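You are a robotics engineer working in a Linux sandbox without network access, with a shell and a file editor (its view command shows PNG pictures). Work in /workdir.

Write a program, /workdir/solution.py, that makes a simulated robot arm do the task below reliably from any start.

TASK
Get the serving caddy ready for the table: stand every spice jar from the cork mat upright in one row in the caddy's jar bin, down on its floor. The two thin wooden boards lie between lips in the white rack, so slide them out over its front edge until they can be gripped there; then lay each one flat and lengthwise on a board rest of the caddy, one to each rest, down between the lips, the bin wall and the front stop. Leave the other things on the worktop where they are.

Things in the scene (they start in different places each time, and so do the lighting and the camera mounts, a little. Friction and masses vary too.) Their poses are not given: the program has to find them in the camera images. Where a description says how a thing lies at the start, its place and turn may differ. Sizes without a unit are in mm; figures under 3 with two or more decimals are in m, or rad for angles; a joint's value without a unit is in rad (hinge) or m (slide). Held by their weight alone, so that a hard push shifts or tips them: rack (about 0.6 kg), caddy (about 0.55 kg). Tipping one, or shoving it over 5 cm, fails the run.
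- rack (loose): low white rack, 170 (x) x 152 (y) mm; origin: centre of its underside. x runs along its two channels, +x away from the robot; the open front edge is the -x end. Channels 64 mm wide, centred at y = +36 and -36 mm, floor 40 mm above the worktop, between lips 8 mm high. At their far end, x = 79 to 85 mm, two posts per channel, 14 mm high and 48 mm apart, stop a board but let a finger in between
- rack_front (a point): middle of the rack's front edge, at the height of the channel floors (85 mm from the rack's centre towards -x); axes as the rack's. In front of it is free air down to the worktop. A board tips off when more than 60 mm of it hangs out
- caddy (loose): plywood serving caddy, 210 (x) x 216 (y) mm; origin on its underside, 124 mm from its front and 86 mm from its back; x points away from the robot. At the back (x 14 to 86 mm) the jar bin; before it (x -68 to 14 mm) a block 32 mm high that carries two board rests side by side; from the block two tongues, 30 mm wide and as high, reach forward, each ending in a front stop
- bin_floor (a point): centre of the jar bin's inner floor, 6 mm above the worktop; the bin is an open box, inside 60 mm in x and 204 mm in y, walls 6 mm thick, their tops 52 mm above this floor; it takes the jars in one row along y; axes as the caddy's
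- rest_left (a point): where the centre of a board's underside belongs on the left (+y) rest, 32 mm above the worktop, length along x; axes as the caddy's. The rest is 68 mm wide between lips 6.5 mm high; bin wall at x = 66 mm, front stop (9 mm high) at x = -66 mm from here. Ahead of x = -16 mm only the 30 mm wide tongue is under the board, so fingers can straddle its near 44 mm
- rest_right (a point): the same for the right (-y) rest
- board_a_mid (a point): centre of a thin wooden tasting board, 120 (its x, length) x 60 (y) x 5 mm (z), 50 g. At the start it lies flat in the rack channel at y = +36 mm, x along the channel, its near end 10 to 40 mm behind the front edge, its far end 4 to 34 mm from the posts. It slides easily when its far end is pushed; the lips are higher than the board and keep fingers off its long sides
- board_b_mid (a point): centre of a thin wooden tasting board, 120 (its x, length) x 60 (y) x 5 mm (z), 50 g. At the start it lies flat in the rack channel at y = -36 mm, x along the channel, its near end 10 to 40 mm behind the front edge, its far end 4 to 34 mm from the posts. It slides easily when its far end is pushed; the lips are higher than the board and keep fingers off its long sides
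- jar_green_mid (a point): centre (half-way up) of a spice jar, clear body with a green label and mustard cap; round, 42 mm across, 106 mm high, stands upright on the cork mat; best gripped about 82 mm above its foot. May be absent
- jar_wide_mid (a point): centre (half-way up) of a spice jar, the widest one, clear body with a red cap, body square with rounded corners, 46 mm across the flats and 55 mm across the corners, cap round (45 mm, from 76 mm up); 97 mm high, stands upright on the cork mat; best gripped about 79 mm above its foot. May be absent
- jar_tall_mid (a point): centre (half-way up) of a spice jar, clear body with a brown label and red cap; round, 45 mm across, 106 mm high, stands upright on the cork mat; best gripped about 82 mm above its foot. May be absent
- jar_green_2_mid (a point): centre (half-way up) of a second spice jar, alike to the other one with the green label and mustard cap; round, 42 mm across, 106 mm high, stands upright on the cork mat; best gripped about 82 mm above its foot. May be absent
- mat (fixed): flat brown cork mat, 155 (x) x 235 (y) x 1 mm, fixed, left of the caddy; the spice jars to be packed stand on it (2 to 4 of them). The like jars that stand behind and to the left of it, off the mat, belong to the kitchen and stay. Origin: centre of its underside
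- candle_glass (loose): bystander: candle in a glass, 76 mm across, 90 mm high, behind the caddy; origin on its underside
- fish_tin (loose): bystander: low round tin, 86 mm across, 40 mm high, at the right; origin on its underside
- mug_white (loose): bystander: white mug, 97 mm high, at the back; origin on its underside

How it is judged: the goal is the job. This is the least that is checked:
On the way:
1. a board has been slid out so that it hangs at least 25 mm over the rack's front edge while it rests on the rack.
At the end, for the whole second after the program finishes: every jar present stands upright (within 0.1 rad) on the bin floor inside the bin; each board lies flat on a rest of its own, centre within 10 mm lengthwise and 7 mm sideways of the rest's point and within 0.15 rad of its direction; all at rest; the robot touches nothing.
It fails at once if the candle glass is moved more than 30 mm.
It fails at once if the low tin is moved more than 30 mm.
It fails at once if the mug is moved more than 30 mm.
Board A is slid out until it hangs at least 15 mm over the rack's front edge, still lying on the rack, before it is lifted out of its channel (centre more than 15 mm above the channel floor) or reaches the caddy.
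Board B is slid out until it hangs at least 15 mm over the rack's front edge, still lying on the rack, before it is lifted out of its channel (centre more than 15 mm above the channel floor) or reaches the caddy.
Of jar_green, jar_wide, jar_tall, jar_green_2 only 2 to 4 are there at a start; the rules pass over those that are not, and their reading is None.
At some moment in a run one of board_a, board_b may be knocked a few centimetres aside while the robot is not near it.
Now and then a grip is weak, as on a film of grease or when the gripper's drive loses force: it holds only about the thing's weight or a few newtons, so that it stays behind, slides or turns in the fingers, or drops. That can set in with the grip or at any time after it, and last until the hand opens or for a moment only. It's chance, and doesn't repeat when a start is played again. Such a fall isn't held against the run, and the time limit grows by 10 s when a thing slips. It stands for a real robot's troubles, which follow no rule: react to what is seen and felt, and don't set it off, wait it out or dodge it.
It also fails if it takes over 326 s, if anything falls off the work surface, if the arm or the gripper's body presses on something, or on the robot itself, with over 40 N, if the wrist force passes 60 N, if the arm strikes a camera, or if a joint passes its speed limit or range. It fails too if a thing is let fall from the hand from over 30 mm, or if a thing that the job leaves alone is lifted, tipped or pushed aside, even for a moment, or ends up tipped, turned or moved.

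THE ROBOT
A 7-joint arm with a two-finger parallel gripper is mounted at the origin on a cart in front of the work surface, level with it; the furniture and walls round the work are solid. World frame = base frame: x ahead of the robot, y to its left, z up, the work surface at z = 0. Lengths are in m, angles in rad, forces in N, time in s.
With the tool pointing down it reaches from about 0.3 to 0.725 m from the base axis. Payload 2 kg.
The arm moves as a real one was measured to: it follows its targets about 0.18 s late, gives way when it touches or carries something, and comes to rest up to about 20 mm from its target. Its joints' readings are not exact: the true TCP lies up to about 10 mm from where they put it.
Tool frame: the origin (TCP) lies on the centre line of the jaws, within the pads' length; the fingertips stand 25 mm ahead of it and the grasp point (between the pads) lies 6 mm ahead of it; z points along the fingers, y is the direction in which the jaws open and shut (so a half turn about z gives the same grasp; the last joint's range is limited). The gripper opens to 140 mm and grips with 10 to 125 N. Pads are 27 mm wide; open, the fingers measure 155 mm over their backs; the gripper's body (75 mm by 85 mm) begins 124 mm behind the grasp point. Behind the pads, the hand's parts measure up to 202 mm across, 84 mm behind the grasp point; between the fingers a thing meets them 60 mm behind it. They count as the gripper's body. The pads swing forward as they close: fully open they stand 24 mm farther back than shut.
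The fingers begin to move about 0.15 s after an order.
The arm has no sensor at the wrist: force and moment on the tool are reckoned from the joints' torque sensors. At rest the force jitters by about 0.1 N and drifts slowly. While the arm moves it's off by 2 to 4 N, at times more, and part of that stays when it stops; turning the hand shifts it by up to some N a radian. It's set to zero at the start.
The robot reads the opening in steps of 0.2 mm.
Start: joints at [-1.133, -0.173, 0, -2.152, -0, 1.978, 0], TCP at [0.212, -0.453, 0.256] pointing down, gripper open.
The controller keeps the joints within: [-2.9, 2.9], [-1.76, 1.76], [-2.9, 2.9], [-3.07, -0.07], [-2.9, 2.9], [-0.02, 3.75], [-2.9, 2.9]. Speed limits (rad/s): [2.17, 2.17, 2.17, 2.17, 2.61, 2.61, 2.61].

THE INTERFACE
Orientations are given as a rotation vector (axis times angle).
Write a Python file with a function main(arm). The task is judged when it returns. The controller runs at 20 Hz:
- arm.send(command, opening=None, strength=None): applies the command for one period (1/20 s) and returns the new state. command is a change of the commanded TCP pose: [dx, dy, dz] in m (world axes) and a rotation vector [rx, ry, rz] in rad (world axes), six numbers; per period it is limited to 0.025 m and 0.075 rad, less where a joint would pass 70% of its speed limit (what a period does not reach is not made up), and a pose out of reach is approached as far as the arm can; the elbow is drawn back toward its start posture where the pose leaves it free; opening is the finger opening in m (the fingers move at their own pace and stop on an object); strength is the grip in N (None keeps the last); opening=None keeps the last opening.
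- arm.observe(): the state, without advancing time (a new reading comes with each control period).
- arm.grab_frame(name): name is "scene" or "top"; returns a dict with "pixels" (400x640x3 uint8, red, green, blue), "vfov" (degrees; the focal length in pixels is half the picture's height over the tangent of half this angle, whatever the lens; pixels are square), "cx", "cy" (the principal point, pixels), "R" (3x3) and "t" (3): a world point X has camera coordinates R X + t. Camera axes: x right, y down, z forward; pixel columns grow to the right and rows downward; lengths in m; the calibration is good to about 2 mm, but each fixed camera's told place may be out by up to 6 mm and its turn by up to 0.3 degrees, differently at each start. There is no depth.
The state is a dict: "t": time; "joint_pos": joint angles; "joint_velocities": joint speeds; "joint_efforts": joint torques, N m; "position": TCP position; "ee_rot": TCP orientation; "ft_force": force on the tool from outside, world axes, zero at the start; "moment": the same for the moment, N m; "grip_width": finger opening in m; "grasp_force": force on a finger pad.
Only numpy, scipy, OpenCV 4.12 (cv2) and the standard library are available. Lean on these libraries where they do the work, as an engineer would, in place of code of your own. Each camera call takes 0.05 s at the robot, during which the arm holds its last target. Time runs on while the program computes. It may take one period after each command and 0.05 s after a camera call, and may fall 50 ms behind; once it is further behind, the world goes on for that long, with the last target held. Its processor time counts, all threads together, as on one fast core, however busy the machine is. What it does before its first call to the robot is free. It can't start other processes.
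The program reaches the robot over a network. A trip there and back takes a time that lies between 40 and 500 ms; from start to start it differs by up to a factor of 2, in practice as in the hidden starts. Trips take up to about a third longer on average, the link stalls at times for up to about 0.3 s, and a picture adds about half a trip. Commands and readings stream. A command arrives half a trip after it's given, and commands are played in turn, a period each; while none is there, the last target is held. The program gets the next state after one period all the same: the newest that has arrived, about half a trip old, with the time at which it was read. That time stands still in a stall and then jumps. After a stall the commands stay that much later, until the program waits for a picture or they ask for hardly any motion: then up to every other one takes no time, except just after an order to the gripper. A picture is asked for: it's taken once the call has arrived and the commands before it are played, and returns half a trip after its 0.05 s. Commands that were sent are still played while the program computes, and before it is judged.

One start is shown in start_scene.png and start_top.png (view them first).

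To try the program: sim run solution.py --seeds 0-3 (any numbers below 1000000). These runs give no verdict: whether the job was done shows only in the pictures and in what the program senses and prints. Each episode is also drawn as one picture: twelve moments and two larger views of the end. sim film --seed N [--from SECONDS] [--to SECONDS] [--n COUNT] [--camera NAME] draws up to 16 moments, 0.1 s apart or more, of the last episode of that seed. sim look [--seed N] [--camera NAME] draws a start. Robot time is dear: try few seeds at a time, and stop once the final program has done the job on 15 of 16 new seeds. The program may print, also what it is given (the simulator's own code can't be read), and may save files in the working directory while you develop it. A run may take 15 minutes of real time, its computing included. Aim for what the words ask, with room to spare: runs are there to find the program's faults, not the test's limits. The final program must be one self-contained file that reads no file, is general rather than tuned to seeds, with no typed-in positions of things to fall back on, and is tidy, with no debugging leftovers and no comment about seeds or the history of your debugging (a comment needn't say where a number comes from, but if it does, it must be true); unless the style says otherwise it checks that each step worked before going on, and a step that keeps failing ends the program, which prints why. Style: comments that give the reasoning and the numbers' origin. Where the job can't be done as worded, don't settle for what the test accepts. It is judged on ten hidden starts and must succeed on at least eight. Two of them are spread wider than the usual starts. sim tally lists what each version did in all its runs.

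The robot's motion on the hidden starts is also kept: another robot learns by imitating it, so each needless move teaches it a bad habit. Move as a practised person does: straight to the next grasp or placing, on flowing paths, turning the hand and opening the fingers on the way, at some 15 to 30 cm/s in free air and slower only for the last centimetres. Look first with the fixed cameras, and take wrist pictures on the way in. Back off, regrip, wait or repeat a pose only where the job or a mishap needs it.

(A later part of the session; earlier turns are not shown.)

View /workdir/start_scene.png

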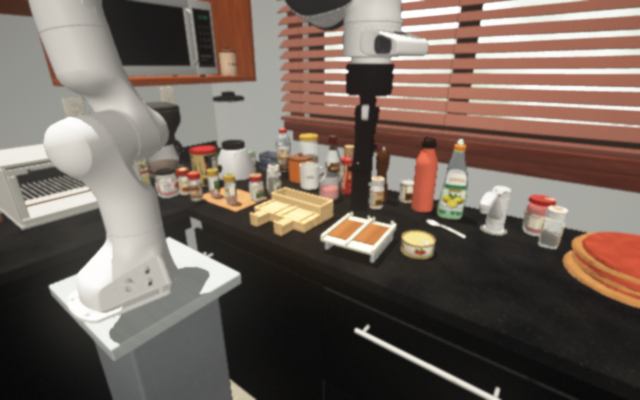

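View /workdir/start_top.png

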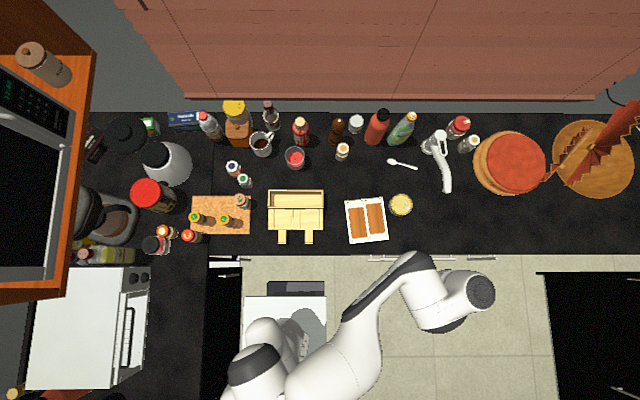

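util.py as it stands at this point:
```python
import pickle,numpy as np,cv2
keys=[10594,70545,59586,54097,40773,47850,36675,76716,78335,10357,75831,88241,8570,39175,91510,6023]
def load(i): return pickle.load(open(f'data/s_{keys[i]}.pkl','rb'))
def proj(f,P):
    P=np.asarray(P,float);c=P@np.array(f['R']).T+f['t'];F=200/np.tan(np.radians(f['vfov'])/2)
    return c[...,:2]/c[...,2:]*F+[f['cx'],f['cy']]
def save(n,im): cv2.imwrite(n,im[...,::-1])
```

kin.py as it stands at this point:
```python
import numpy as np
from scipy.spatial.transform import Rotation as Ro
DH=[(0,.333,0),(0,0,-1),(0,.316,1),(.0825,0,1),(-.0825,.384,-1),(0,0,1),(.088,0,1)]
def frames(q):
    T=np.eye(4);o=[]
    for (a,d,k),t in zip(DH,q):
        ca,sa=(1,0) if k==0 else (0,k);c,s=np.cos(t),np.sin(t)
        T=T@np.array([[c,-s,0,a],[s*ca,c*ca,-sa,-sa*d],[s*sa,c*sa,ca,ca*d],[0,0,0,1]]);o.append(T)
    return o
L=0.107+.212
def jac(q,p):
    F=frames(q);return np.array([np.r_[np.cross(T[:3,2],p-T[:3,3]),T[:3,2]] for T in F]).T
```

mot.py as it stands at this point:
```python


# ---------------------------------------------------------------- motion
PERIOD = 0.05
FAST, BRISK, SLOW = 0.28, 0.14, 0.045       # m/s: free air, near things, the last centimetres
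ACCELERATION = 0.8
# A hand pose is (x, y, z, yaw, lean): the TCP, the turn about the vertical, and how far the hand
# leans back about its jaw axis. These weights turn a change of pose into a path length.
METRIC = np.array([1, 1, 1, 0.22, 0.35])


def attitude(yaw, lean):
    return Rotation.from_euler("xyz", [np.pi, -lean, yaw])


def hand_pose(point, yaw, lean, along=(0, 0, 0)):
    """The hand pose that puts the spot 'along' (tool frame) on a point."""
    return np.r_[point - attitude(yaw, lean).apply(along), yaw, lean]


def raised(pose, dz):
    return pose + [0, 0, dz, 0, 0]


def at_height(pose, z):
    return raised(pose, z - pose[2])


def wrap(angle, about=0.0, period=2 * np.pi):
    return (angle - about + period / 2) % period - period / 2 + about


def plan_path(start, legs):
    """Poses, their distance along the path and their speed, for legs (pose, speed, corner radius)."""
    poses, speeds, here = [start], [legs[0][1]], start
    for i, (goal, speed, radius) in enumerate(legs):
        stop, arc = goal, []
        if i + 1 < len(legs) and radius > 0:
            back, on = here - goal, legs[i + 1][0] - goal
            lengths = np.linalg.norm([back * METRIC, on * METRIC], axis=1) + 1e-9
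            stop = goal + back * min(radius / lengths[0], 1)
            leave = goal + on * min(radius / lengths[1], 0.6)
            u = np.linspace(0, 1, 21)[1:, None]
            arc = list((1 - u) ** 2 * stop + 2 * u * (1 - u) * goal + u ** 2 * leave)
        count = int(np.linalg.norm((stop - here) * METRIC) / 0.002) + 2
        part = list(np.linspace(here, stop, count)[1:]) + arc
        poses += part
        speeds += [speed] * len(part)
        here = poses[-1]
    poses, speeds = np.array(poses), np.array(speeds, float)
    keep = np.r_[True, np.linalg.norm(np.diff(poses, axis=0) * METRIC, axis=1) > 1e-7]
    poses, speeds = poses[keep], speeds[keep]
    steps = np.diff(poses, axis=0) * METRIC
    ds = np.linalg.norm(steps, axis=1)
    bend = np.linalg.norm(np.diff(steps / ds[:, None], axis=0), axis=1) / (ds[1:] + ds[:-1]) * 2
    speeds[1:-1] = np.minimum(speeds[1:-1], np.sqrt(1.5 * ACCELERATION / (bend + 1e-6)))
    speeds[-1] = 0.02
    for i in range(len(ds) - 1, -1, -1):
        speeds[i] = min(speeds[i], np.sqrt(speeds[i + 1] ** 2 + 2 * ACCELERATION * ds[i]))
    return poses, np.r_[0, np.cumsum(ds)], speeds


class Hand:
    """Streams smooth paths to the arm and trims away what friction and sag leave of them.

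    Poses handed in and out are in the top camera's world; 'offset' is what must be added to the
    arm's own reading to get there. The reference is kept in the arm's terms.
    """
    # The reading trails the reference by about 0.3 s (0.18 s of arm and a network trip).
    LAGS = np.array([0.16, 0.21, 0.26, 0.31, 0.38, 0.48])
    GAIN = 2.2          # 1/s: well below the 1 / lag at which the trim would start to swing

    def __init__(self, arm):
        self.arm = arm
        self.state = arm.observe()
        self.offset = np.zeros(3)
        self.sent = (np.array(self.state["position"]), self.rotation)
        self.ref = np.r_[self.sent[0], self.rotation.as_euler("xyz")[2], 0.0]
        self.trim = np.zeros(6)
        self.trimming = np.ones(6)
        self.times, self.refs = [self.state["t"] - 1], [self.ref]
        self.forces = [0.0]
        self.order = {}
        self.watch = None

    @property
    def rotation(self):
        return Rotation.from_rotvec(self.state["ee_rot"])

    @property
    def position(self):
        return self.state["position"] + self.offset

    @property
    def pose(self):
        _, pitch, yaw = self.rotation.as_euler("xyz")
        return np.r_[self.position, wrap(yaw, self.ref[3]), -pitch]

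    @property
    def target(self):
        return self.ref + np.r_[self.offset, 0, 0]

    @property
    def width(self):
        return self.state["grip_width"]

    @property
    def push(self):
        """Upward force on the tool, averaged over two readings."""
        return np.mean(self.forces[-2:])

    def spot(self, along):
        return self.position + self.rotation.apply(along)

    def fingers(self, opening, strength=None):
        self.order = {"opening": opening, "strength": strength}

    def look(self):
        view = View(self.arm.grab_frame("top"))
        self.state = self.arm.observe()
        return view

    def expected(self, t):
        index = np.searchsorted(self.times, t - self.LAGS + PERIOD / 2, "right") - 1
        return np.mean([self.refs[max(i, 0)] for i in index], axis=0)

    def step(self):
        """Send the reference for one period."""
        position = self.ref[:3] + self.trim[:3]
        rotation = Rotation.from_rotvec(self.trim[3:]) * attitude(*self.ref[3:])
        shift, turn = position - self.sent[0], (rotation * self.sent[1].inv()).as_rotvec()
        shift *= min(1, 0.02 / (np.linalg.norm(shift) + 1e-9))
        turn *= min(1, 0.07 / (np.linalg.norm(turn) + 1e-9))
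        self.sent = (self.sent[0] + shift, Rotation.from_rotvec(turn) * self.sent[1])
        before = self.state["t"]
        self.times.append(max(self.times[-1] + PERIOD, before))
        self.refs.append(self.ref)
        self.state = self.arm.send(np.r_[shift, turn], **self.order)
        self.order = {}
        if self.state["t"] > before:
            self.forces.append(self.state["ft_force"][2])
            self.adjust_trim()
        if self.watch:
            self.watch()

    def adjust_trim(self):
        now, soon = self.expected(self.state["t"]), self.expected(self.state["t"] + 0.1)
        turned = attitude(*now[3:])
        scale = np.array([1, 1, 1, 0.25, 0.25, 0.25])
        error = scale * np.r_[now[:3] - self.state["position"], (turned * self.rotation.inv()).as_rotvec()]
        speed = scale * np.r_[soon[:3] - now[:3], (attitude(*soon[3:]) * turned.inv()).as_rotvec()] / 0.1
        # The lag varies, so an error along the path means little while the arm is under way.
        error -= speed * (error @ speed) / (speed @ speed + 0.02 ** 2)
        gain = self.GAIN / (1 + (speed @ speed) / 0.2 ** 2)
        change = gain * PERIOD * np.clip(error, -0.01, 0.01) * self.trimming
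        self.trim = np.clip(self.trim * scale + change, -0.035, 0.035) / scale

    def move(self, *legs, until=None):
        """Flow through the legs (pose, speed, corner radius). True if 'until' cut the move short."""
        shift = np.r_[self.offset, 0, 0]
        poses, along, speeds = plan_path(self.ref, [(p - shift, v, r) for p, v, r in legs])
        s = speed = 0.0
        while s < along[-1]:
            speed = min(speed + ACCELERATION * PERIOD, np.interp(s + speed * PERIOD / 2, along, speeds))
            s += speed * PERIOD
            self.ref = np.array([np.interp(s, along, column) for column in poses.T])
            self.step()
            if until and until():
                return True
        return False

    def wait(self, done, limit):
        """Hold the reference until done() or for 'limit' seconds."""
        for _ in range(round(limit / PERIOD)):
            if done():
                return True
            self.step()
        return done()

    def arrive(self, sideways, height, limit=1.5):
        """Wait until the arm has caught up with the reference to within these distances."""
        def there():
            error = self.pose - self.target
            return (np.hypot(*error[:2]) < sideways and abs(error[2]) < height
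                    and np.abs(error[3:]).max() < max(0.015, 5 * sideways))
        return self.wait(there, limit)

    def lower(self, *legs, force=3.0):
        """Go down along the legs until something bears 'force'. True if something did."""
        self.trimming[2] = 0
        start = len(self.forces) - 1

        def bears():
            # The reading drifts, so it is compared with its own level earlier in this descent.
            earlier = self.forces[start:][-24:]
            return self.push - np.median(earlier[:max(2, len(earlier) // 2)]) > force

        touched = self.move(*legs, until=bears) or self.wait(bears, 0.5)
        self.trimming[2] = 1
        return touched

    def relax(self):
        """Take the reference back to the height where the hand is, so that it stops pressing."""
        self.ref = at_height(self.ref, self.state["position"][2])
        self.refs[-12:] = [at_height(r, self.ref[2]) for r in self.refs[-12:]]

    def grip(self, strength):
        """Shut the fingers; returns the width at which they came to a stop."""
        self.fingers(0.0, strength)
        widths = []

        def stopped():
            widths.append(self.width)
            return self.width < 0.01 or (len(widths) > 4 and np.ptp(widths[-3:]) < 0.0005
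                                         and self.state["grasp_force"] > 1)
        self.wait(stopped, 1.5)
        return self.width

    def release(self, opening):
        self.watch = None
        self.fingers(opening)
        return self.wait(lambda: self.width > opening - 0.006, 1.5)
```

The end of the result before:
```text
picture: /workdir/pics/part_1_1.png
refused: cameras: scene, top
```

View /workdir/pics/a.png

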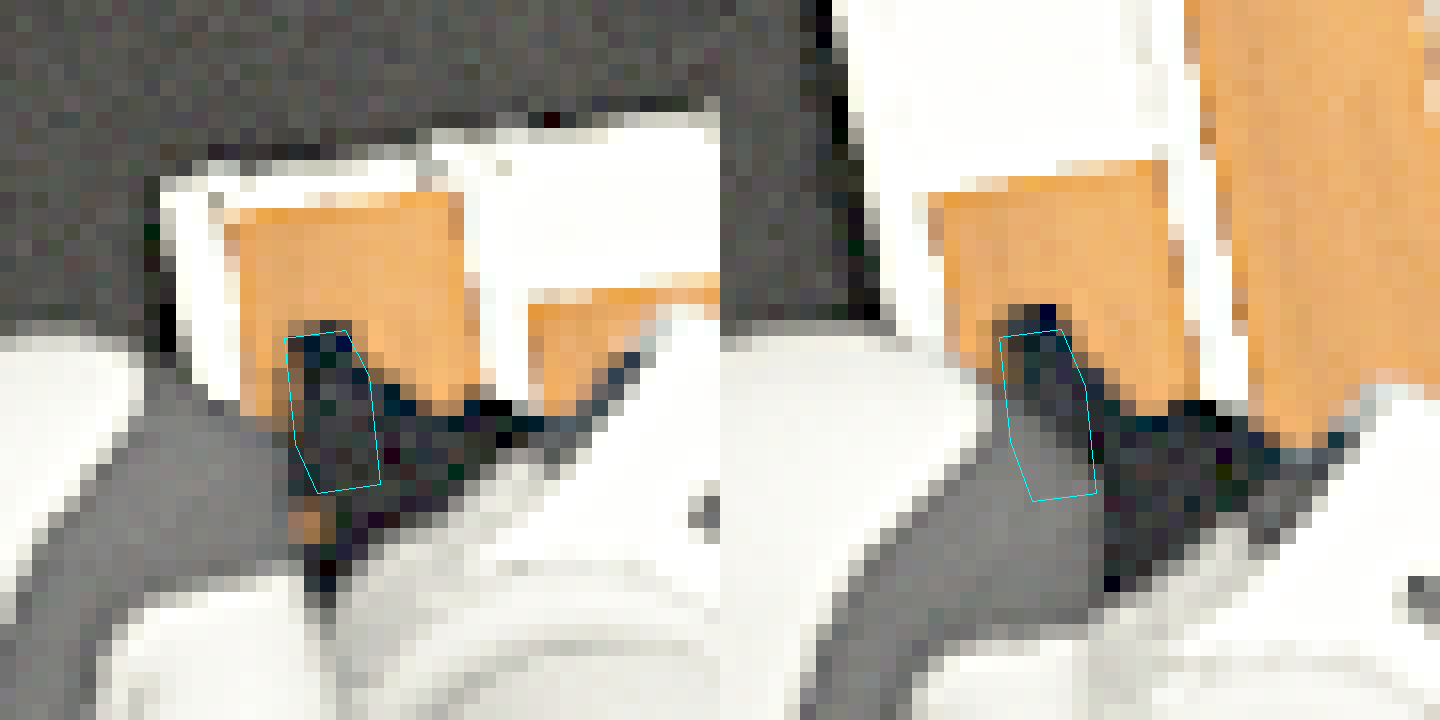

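```bash
cd /workdir; cat > fit.py <<'E'
from util import *; from kin import *
from scipy.optimize import least_squares
from scipy.signal import savgol_filter
np.set_printoptions(precision=3,suppress=True,linewidth=200)
runs=[]
l=pickle.load(open('data/e1.pkl','rb'))[0]; runs.append([(P,r,s,True) for P,r,s in l])
l=pickle.load(open('data/e2.pkl','rb'))[0]; runs.append([(P,r,s,t not in('down','drag','up')) for P,r,s,t in l])
import sys
for key,ok in [(70545,lambda t:t<3.3 or 6<t<7.4 or t>10.3)]:
  l=pickle.load(open(f'data/r_{key}.pkl','rb'))[0];P=np.array(l[0][2]['position']);R=Ro.from_rotvec(l[0][2]['ee_rot']);o=[]
  for c,k,s in l:
    P=P+c[:3];R=Ro.from_rotvec(c[3:])*R;o.append((P,R.as_rotvec(),s,ok(s['t'])))
  runs.append(o)
MASS=[(2,3.2,(.03,.04,-.07)),(3,3.6,(-.05,.10,.03)),(4,1.2,(-.01,.04,-.04)),(5,1.7,(.06,-.01,-.01)),(6,.75,(.01,0,.06)),(6,1.0,(0,0,.17)),(1,.65,(0,-.03,0))]
def mass(q):
  F=frames(q);M=np.zeros((7,7))
  for i,m,c in MASS:
    p=F[i][:3,:3]@c+F[i][:3,3];J=jac(q,p);J[:,i+1:]=0;M+=m*J[:3].T@J[:3]+m*.004*J[3:].T@J[3:]
  return M
D=[]
for o in runs:
  t=np.array([x[2]['t'] for x in o]);q=np.array([x[2]['joint_pos'] for x in o]);qd=np.array([x[2]['joint_velocities'] for x in o])
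  good=np.array([x[3] for x in o]);dt=np.abs(np.diff(t)-.05)<.012
  for i in range(len(o)):good[i]&=i>6 and i<len(o)-3 and dt[i-7:i+2].all()
  qdd=savgol_filter(qd,5,2,deriv=1,delta=.05,axis=0)
  I=np.flatnonzero(good)
  E=np.array([[np.r_[o[i-k][0]-o[i][2]['position'],(Ro.from_rotvec(o[i-k][1])*Ro.from_rotvec(o[i][2]['ee_rot']).inv()).as_rotvec()] for k in range(7)] for i in I])
  J=np.array([jac(q[i],o[i][2]['position']) for i in I]);Jf=np.array([jac(q[i],(frames(q[i])[-1]@[0,0,.107,1])[:3]) for i in I])
  D.append(dict(E=E,J=J,Jf=Jf,qd=qd[I],qdd=qdd[I],Ma=np.array([mass(q[i])@qdd[i] for i in I]),q=q[I],w=np.where((np.abs(qd[I])>.012).sum(1)>=5,1,.25)))
pickle.dump(D,open('data/D.pkl','wb'))
Kq0=np.array([40,30,50,25,35,25,10.]);Dq0=np.array([4,6,5,5,3,2,1.])
def res(x,raw=False):
  f=x[:7];kx,kr,dx,dr,ms,arm,w,lam,v0,ks,ds=x[7:18];g=x[18:25];out=[]
  for d,de in zip(D,x[25:]):
    k=int(de);e=d['E'][:,k]*(k+1-de)+d['E'][:,k+1]*(de-k)
    Js=d['Jf']+lam*(d['J']-d['Jf']);JT=Js.transpose(0,2,1)
    K=np.diag(Kq0*ks)+JT@(np.array([kx]*3+[kr]*3)[:,None]*Js);B=np.diag(Dq0*ds)+JT@(np.array([dx]*3+[dr]*3)[:,None]*Js)
    tau=f*np.tanh(d['qd']/v0)+(B@d['qd'][...,None])[...,0]+ms*d['Ma']+arm*d['qdd']+w*d['Jf'][:,2]+g
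    r=((d['J']@np.linalg.solve(K,tau[...,None]))[...,0]-e)*[1e3,1e3,1e3,300,300,300]
    out.append(r if raw else r*d['w'][:,None])
  return np.vstack(out) if raw else np.r_[np.vstack(out).ravel(),(kx-750)/10,g*10]
x0=np.r_[[1]*7,750,15,37,2,1,.1,1,0,.01,1,1,[0]*7,[2.5]*len(D)]
s=least_squares(res,x0,loss='soft_l1',x_scale=np.abs(x0)+.1);x=s.x
print('f',x[:7],'\nkx,kr,dx,dr,ms,arm,w,lam,v0,ks,ds',x[7:18],'\ng',x[18:25],x[25:]);r=res(x,1);w=np.concatenate([d['w'] for d in D]);print(r[w==1].std(0),r[w<1].std(0),(w==1).mean())
# null-space law
A=[];b=[]
q0=np.array([-1.133,-.173,0,-2.152,0,1.978,0])
for d in D:
  for J,q,qd in zip(d['J'],d['q'],d['qd']):
    n=np.linalg.svd(J)[2][-1];n=n*np.sign(n[0]);A.append(n*(q0-q));b.append(n@qd)
A=np.array(A);b=np.array(b);c=np.linalg.lstsq(A[:,[0,2,4,6]],b,rcond=None)[0];print(c,b.std(),(b-A[:,[0,2,4,6]]@c).std())
print(np.c_[A.sum(1),A[:,2],b][::25].T)
E
OMP_NUM_THREADS=1 python3 fit.py
```

```text
Traceback (most recent call last):
  File "/workdir/fit.py", line 43, in <module>
    s=least_squares(res,x0,loss='soft_l1',x_scale=np.abs(x0)+.1);x=s.x
  File "/workdir/fit.py", line 35, in res
    k=int(de);e=d['E'][:,k]*(k+1-de)+d['E'][:,k+1]*(de-k)
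                ~~~~~~^^^^^
IndexError: index 7 is out of bounds for axis 1 with size 7
```

```bash
cd /workdir; sed -i 's/k=int(de);/k=int(np.clip(de,0,5));/; s/x_scale=np.abs(x0)+.1)/x_scale=np.abs(x0)+.1,bounds=(np.r_[[0]*13,-10,-1,.002,.3,0,[-5]*7,[0]*len(D)],np.r_[[1e4]*25,[5]*len(D)]),max_nfev=60)/' fit.py; OMP_NUM_THREADS=1 python3 fit.py
```

```text
f [1.886 2.234 1.93  1.693 2.35  1.921 0.855] 
kx,kr,dx,dr,ms,arm,w,lam,v0,ks,ds [744.241  36.859  42.067   4.239   1.585   0.      1.986  -0.105   0.006   2.947   2.815] 
g [ 0.681 -1.374 -1.008 -0.12  -0.408  0.199 -0.009] [3.966 4.251 4.292]
[1.264 1.408 0.863 1.371 1.145 0.637] [2.327 2.422 1.586 2.17  2.849 1.436] 0.4676180021953897
[0.011 0.664 0.271 0.091] 0.08322999251978527 0.03563832989608139
[[ 0.    -0.027 -0.257 -0.508 -0.625 -0.555 -0.55  -0.299 -0.351 -0.398 -0.275 -0.588 -0.548  0.001 -0.087 -0.076  0.094 -0.12  -0.225 -0.309 -0.382 -0.434 -0.458 -0.47  -0.475 -0.535 -0.504 -0.527
  -0.574 -0.46  -0.505 -0.521  0.002 -0.037 -0.557 -0.203  0.051]
 [ 0.     0.058  0.055  0.026  0.04  -0.015 -0.009  0.173  0.162  0.43   0.391  0.242  0.233  0.005  0.038  0.005  0.235  0.173  0.101  0.071  0.059  0.007  0.012  0.012  0.009 -0.047  0.031 -0.
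  -0.    -0.01  -0.017 -0.013  0.003  0.062  0.045  0.005  0.241]
 [-0.003  0.087  0.049  0.089 -0.007 -0.002 -0.032 -0.005  0.072  0.257  0.271  0.176  0.154  0.016  0.034  0.159  0.106  0.142  0.094  0.062  0.076  0.004  0.012  0.006  0.009 -0.007  0.013  0.005
   0.001  0.001  0.009 -0.015 -0.013 -0.013  0.01   0.004  0.27 ]]
```

```bash
cd /workdir; python3 - <<'E'
s=open('mot.py').read()
s=s.replace('''def attitude(''','''# The arm's links (Franka, modified Denavit-Hartenberg: a, d, sine of the twist); they reproduce
# the reported TCP from the reported joints.
LINKS = ((0, 0.333, 0), (0, 0, -1), (0, 0.316, 1), (0.0825, 0, 1), (-0.0825, 0.384, -1),
         (0, 0, 1), (0.088, 0, 1))
TO_FLANGE, TO_TCP = 0.107, 0.326
# The arm acts as springs in its joints and at its flange, against dry friction in the joints.
# The numbers are a least-squares fit to logged free-air moves.
JOINT_SPRING = np.diag([118.0, 88, 147, 74, 103, 74, 29])
FLANGE_SPRING = np.diag([744.0] * 3 + [37] * 3)
FRICTION = np.array([1.9, 2.2, 1.9, 1.7, 2.3, 1.9, 0.85])
FF=0.9; EPS=0.002; KE=1.0; ACC=0.008; NULL=1


def jacobians(joints):
    """The Jacobians of the TCP and of the flange."""
    frame, frames = np.eye(4), []
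    for (a, d, sa), q in zip(LINKS, joints):
        c, s, ca = np.cos(q), np.sin(q), 1 - abs(sa)
        frame = frame @ [[c, -s, 0, a], [s * ca, c * ca, -sa, -sa * d], [s * sa, c * sa, ca, ca * d],
                         [0, 0, 0, 1]]
        frames.append(frame)
    axes, origins = np.array(frames)[:, :3, 2], np.array(frames)[:, :3, 3]
    return [np.c_[np.cross(axes, origins[-1] + reach * axes[-1] - origins), axes].T
            for reach in (TO_TCP, TO_FLANGE)]


def twist(goal, start):
    """Shift and rotation vector from one hand pose to another."""
    return np.r_[goal[:3] - start[:3], (attitude(*goal[3:]) * attitude(*start[3:]).inv()).as_rotvec()]


def attitude(''',1)
s=s.replace('''        position = self.ref[:3] + self.trim[:3]
        rotation = Rotation.from_rotvec(self.trim[3:]) * attitude(*self.ref[3:])
''','''        lead = self.trim + self.lead()
        position = self.ref[:3] + lead[:3]
        rotation = Rotation.from_rotvec(lead[3:]) * attitude(*self.ref[3:])
''')
s=s.replace('''    def step(self):''','''    def lead(self):
        """How far the command must run ahead of the reference to overcome friction and inertia."""
        tcp, flange = jacobians(self.state["joint_pos"])
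        inverse = np.linalg.pinv(tcp)
        motion = twist(self.ref, self.refs[-1])
        elbow = (np.eye(7) - inverse @ tcp) @ self.state["joint_velocities"] * PERIOD
        # Each joint's friction swings over to oppose the way that the joint is asked to turn.
        wanted = inverse @ (motion + KE * self.correction) + NULL * elbow
        self.rubbing = np.clip(self.rubbing + np.clip(wanted / EPS, -0.7, 0.7), -1, 1)
        spring = JOINT_SPRING + flange.T @ FLANGE_SPRING @ flange
        lead = tcp @ np.linalg.solve(spring, FF * FRICTION * self.rubbing)
        change = np.clip((motion - self.motion)[:3] / PERIOD ** 2, -1, 1)
        self.motion = motion
        lead[:3] += ACC * change
        return lead

    def step(self):''')
s=s.replace('''        self.forces = [0.0]''','''        self.rubbing = np.zeros(7)
        self.motion = np.zeros(6)
        self.correction = np.zeros(6)
        self.forces = [0.0]''')
s=s.replace('''        self.trim = np.clip(self.trim * scale''','''        self.correction = change / scale
        self.trim = np.clip(self.trim * scale''')
s=s.replace("[0.16, 0.21, 0.26, 0.31, 0.38, 0.48]","[0.2, 0.25, 0.25, 0.3, 0.35, 0.4]")
open('mot.py','w').write(s)
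E
cat > osim.py <<'E'
from kin import *
import sys
src=open('fit.py').read(); exec(src[src.index('MASS='):src.index('D=[]')])
class Sim:
  def __init__(s,delay=3,fs=1.):
    s.q=np.array([-1.133,-.173,0,-2.152,0,1.978,0]);s.q0=s.q.copy();s.qd=np.zeros(7);s.des=s.q.copy();s.t=0;s.queue=[np.zeros(6)]*delay
    s.P,s.R=s.fk(s.q);s.f=np.array([1.886,2.234,1.93,1.693,2.35,1.921,.855])*fs;s.hist=[s.read()]*2
  def fk(s,q):T=frames(q)[-1];return T[:3,3]+.3259*T[:3,2],Ro.from_matrix(T[:3,:3])
  def read(s):
    p,R=s.fk(s.q);return dict(t=s.t,position=p,ee_rot=R.as_rotvec(),joint_pos=s.q.copy(),joint_velocities=s.qd+np.random.randn(7)*.002,ft_force=np.zeros(3),grip_width=.1)
  def observe(s):return s.hist[-2]
  def send(s,c,**k):
    s.queue.append(c);c=s.queue.pop(0);s.P=s.P+c[:3];s.R=Ro.from_rotvec(c[3:])*s.R
    for it in range(2):
      p,R=s.fk(s.des);J=jac(s.des,p);Ji=np.linalg.pinv(J)
      s.des=s.des+Ji@np.r_[s.P-p,(s.R*R.inv()).as_rotvec()]+(it==0)*.05*(np.eye(7)-Ji@J)@((s.q0-s.des)*[.01,0,.66,0,.27,0,.09])
    Jf=jac(s.q,(frames(s.q)[-1]@[0,0,.107,1])[:3]);M=1.585*mass(s.q)+.02*np.eye(7)
    K=np.diag([40,30,50,25,35,25,10.])*2.95+Jf.T@np.diag([744]*3+[37]*3)@Jf;B=np.diag([4,6,5,5,3,2,1.])*2.8+Jf.T@np.diag([42]*3+[4.2]*3)@Jf
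    g=np.array([.68,-1.37,-1,-.12,-.4,.2,0])+2*Jf[2];h=.005
    for i in range(10):
      v=s.qd
      for it in range(4):v=np.linalg.solve(M+h*(B+np.diag(s.f/np.maximum(np.abs(v),.008))),M@s.qd+h*(K@(s.des-s.q)-g))
      s.qd=v;s.q=s.q+h*v
    s.t+=.05;s.hist.append(s.read());return s.hist[-2]
def trial(par,delay=3,fs=1,verbose=False):
  G={};exec(open('vis.py').read()+open('mot.py').read(),G);G.update(par)
  if 'GAIN' in par:G['Hand'].GAIN=par['GAIN']
  h=G['Hand'](Sim(delay,fs));A=np.array;out=[];T=[]
  def go(*legs):
    h.move(*[(A(p,float),v,r) for p,v,r in legs]);E=[]
    for i in range(6):h.step()
    for i in range(1):h.step();E.append(h.pose-h.target)
    t=h.state['t'];h.arrive(.002,.003,2);T.append(h.state['t']-t);out.append(E[0]*[1e3,1e3,1e3,100,100])
  for y in(-.25,-.35):
    go(([.52,y,.125,.12,.45],.28,.04),([.52,y,.09,.12,.45],.14,0));go(([.52,y,.075,.12,.45],.045,0));go(([.45,y-.008,.075,.12,.45],.1,0))
    go(([.45,y-.008,.095,.12,.45],.14,.012),([.41,y-.013,.095,.12,.3],.14,.015),([.41,y-.013,.08,.12,.3],.14,0));go(([.41,y-.013,.05,.12,.3],.08,0))
    go(([.41,y-.013,.095,.12,.3],.14,.02),([.43,y+.28,.095,-.1,.3],.28,.04),([.43,y+.28,.075,-.1,.3],.14,0));go(([.433,y+.277,.055,-.1,.3],.045,0));go(([.433,y+.277,.04,-.1,.3],.045,0))
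    h.move((A([.433,y+.277,.12,-.1,.3]),.14,0))
  for x,y in((.42,.2),(.53,.36)):
    go((np.r_[h.target[:2],.17,h.target[3:]],.28,.03),([x,y,.17,1.5,0],.28,.03),([x,y,.135,1.5,0],.14,0));go(([x,y,.09,1.5,0],.14,0))
    go(([x,y,.22,1.5,0],.28,.02),([.58,y-.3,.22,1.5,0],.28,.03),([.58,y-.3,.16,1.5,0],.14,0));go(([.58,y-.3,.095,1.5,0],.1,0))
  out=A(out)
  if verbose:print(np.c_[out,T].round(1))
  print(par,delay,fs,'rms',np.sqrt((out**2).mean(0)).round(1),'max',np.abs(out).max(0).round(1),'wait %.1f'%sum(T),flush=True)
if __name__=='__main__':
  from multiprocessing import Pool
  np.set_printoptions(suppress=True)
  Pool(4).map(trial,[dict(FF=0,ACC=0),dict(FF=0),{},dict(ACC=0),dict(ACC=.013),dict(NULL=0),dict(KE=0),dict(KE=3),dict(EPS=.001),dict(EPS=.005),dict(GAIN=1.2),dict(GAIN=3)],1)
E
time OMP_NUM_THREADS=1 OPENBLAS_NUM_THREADS=1 python3 osim.py
```

```text
{} 3 1 rms [2.3 1.7 1.5 0.3 0.5] max [6.3 3.9 3.8 0.9 1.3] wait 5.2
{'ACC': 0} 3 1 rms [3.  2.4 3.6 0.4 0.5] max [7.6 6.5 7.8 0.9 1.4] wait 8.6
{'FF': 0} 3 1 rms [4.1 2.9 3.9 0.5 0.8] max [10.3  6.4  8.2  1.7  1.9] wait 13.4
{'FF': 0, 'ACC': 0} 3 1 rms [4.  4.1 3.1 0.7 1. ] max [ 8.2 10.3  6.2  1.8  2.3] wait 14.4
{'ACC': 0.013} 3 1 rms [2.5 1.6 2.5 0.4 0.4] max [6.5 4.6 5.2 0.9 1.3] wait 8.1
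{'NULL': 0} 3 1 rms [2.5 2.1 1.5 0.6 0.5] max [6.4 5.5 3.7 1.2 1.1] wait 8.0
{'KE': 3} 3 1 rms [2.7 2.  1.7 0.4 0.6] max [6.8 4.9 3.6 1.  1.4] wait 6.7
{'KE': 0} 3 1 rms [3.7 1.9 2.2 0.4 0.7] max [6.7 3.9 3.9 0.8 1.8] wait 13.7
{'EPS': 0.005} 3 1 rms [2.5 1.7 1.6 0.4 0.5] max [6.7 3.6 3.7 0.9 1.3] wait 6.5
{'EPS': 0.001} 3 1 rms [2.4 1.8 1.7 0.4 0.5] max [6.3 3.9 3.9 0.9 1.3] wait 6.1
{'GAIN': 1.2} 3 1 rms [1.8 1.5 1.5 0.2 0.4] max [4.2 3.6 3.3 0.6 1. ] wait 6.1
{'GAIN': 3} 3 1 rms [2.9 2.  1.8 0.5 0.6] max [7.4 4.4 4.1 1.1 1.4] wait 7.6

real	1m1.429s
user	3m34.577s
sys	0m0.910s
```

```bash
cd /workdir; python3 - <<'E'
s=open('mot.py').read()
s=s.replace("(speed @ speed) / 0.2 ** 2)","(speed @ speed) / VG ** 2)").replace("NULL=1","NULL=1; VG=0.06; VP=0.02").replace("+ 0.02 ** 2","+ VP ** 2")
s=s.replace("GAIN = 2.2","GAIN = 1.5").replace("KE=1.0","KE=2.0")
open('mot.py','w').write(s)
s=open('osim.py').read()
s=s[:s.index("  Pool(4)")]+"  Pool(4).starmap(trial,[({},3,1,1),(dict(VG=.03),),(dict(VG=.2),),(dict(VP=.008),),(dict(GAIN=1,KE=4),),(dict(GAIN=2.2,KE=1.3),),(dict(FF=1.05),),(dict(ACC=.006),),({},2),({},4),({},3,.75),({},3,1.25)],1)\n"
open('osim.py','w').write(s)
E
time OMP_NUM_THREADS=1 OPENBLAS_NUM_THREADS=1 python3 osim.py
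```

```text
{'VP': 0.008} 3 1 rms [1.8 1.3 1.4 0.2 0.4] max [5.7 3.  4.1 0.7 0.9] wait 1.4
{'VG': 0.03} 3 1 rms [2.2 1.3 1.6 0.2 0.4] max [7.1 2.7 5.2 0.7 1. ] wait 1.4
{'VG': 0.2} 3 1 rms [2.1 1.6 1.5 0.2 0.5] max [5.3 3.7 3.4 0.6 1.1] wait 5.0
[[-5.7  0.8 -4.1 -0.2 -0.9  0.2]
 [ 1.6  1.9  0.7  0.1 -0.1  0.1]
 [ 2.2 -1.2 -0.9 -0.1 -0.2  0. ]
 [-0.5  2.4  2.7 -0.   0.7  0.4]
 [-1.5  0.8  0.2 -0.1 -0.6  0. ]
 [-1.4 -1.5  2.1  0.2 -0.   0.1]
 [-1.4 -0.6  0.6 -0.1 -0.1  0. ]
 [-1.4  0.6  0.1 -0.  -0.3  0. ]
 [ 0.5  1.3 -0.5 -0.2 -0.6  0. ]
 [ 1.8  0.5  1.3  0.   0.6  0. ]
 [ 2.3 -1.3 -0.5 -0.4  0.1  0.1]
 [ 0.3  3.   2.2  0.1  0.7  0.4]
 [-1.2  0.2  0.1 -0.  -0.6  0. ]
 [-1.5 -1.4  2.3 -0.1 -0.2  0.1]
 [-1.3  0.6  1.2  0.  -0.2  0. ]
 [ 0.2 -0.1  1.  -0.  -0.1  0. ]
 [-1.  -1.6 -0.1 -0.7 -0.5  0. ]
 [ 0.1 -0.2  0.4  0.3 -0.1  0. ]
 [ 1.7  0.6 -0.8  0.2  0.3  0. ]
 [ 0.2  0.3  0.3 -0.1  0.2  0. ]
 [-2.9 -1.9 -1.1  0.1 -0.6  0.1]
 [ 0.6  1.1  0.8 -0.1 -0.   0. ]
 [ 0.7  0.5 -0.   0.1  0.2  0. ]
 [-0.4 -0.1  0.6 -0.1  0.1  0. ]]
{} 3 1 rms [1.8 1.3 1.4 0.2 0.4] max [5.7 3.  4.1 0.7 0.9] wait 1.4
{'GAIN': 1, 'KE': 4} 3 1 rms [1.7 1.2 1.4 0.2 0.4] max [5.2 2.6 4.  0.6 0.9] wait 1.2
{'FF': 1.05} 3 1 rms [1.6 1.1 1.3 0.2 0.4] max [5.7 2.7 4.8 0.5 0.9] wait 1.1
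{'ACC': 0.006} 3 1 rms [1.8 1.4 1.4 0.2 0.4] max [6.1 3.  4.9 0.7 1. ] wait 2.8
{'GAIN': 2.2, 'KE': 1.3} 3 1 rms [1.7 1.4 1.4 0.2 0.4] max [5.7 3.4 3.9 0.7 0.9] wait 1.3
{} 2 1 rms [1.3 1.  1.2 0.2 0.3] max [3.  2.6 3.5 0.6 0.6] wait 0.5
{} 3 0.75 rms [1.4 0.8 1.3 0.1 0.4] max [4.2 2.1 4.8 0.3 0.8] wait 1.5
{} 3 1.25 rms [2.3 2.  1.8 0.3 0.5] max [7.1 4.5 4.4 1.2 1.1] wait 4.1
{} 4 1 rms [2.1 1.6 1.8 0.2 0.4] max [7.  3.2 3.9 0.7 1.1] wait 2.7

real	1m12.025s
user	3m25.810s
sys	0m1.001s
```

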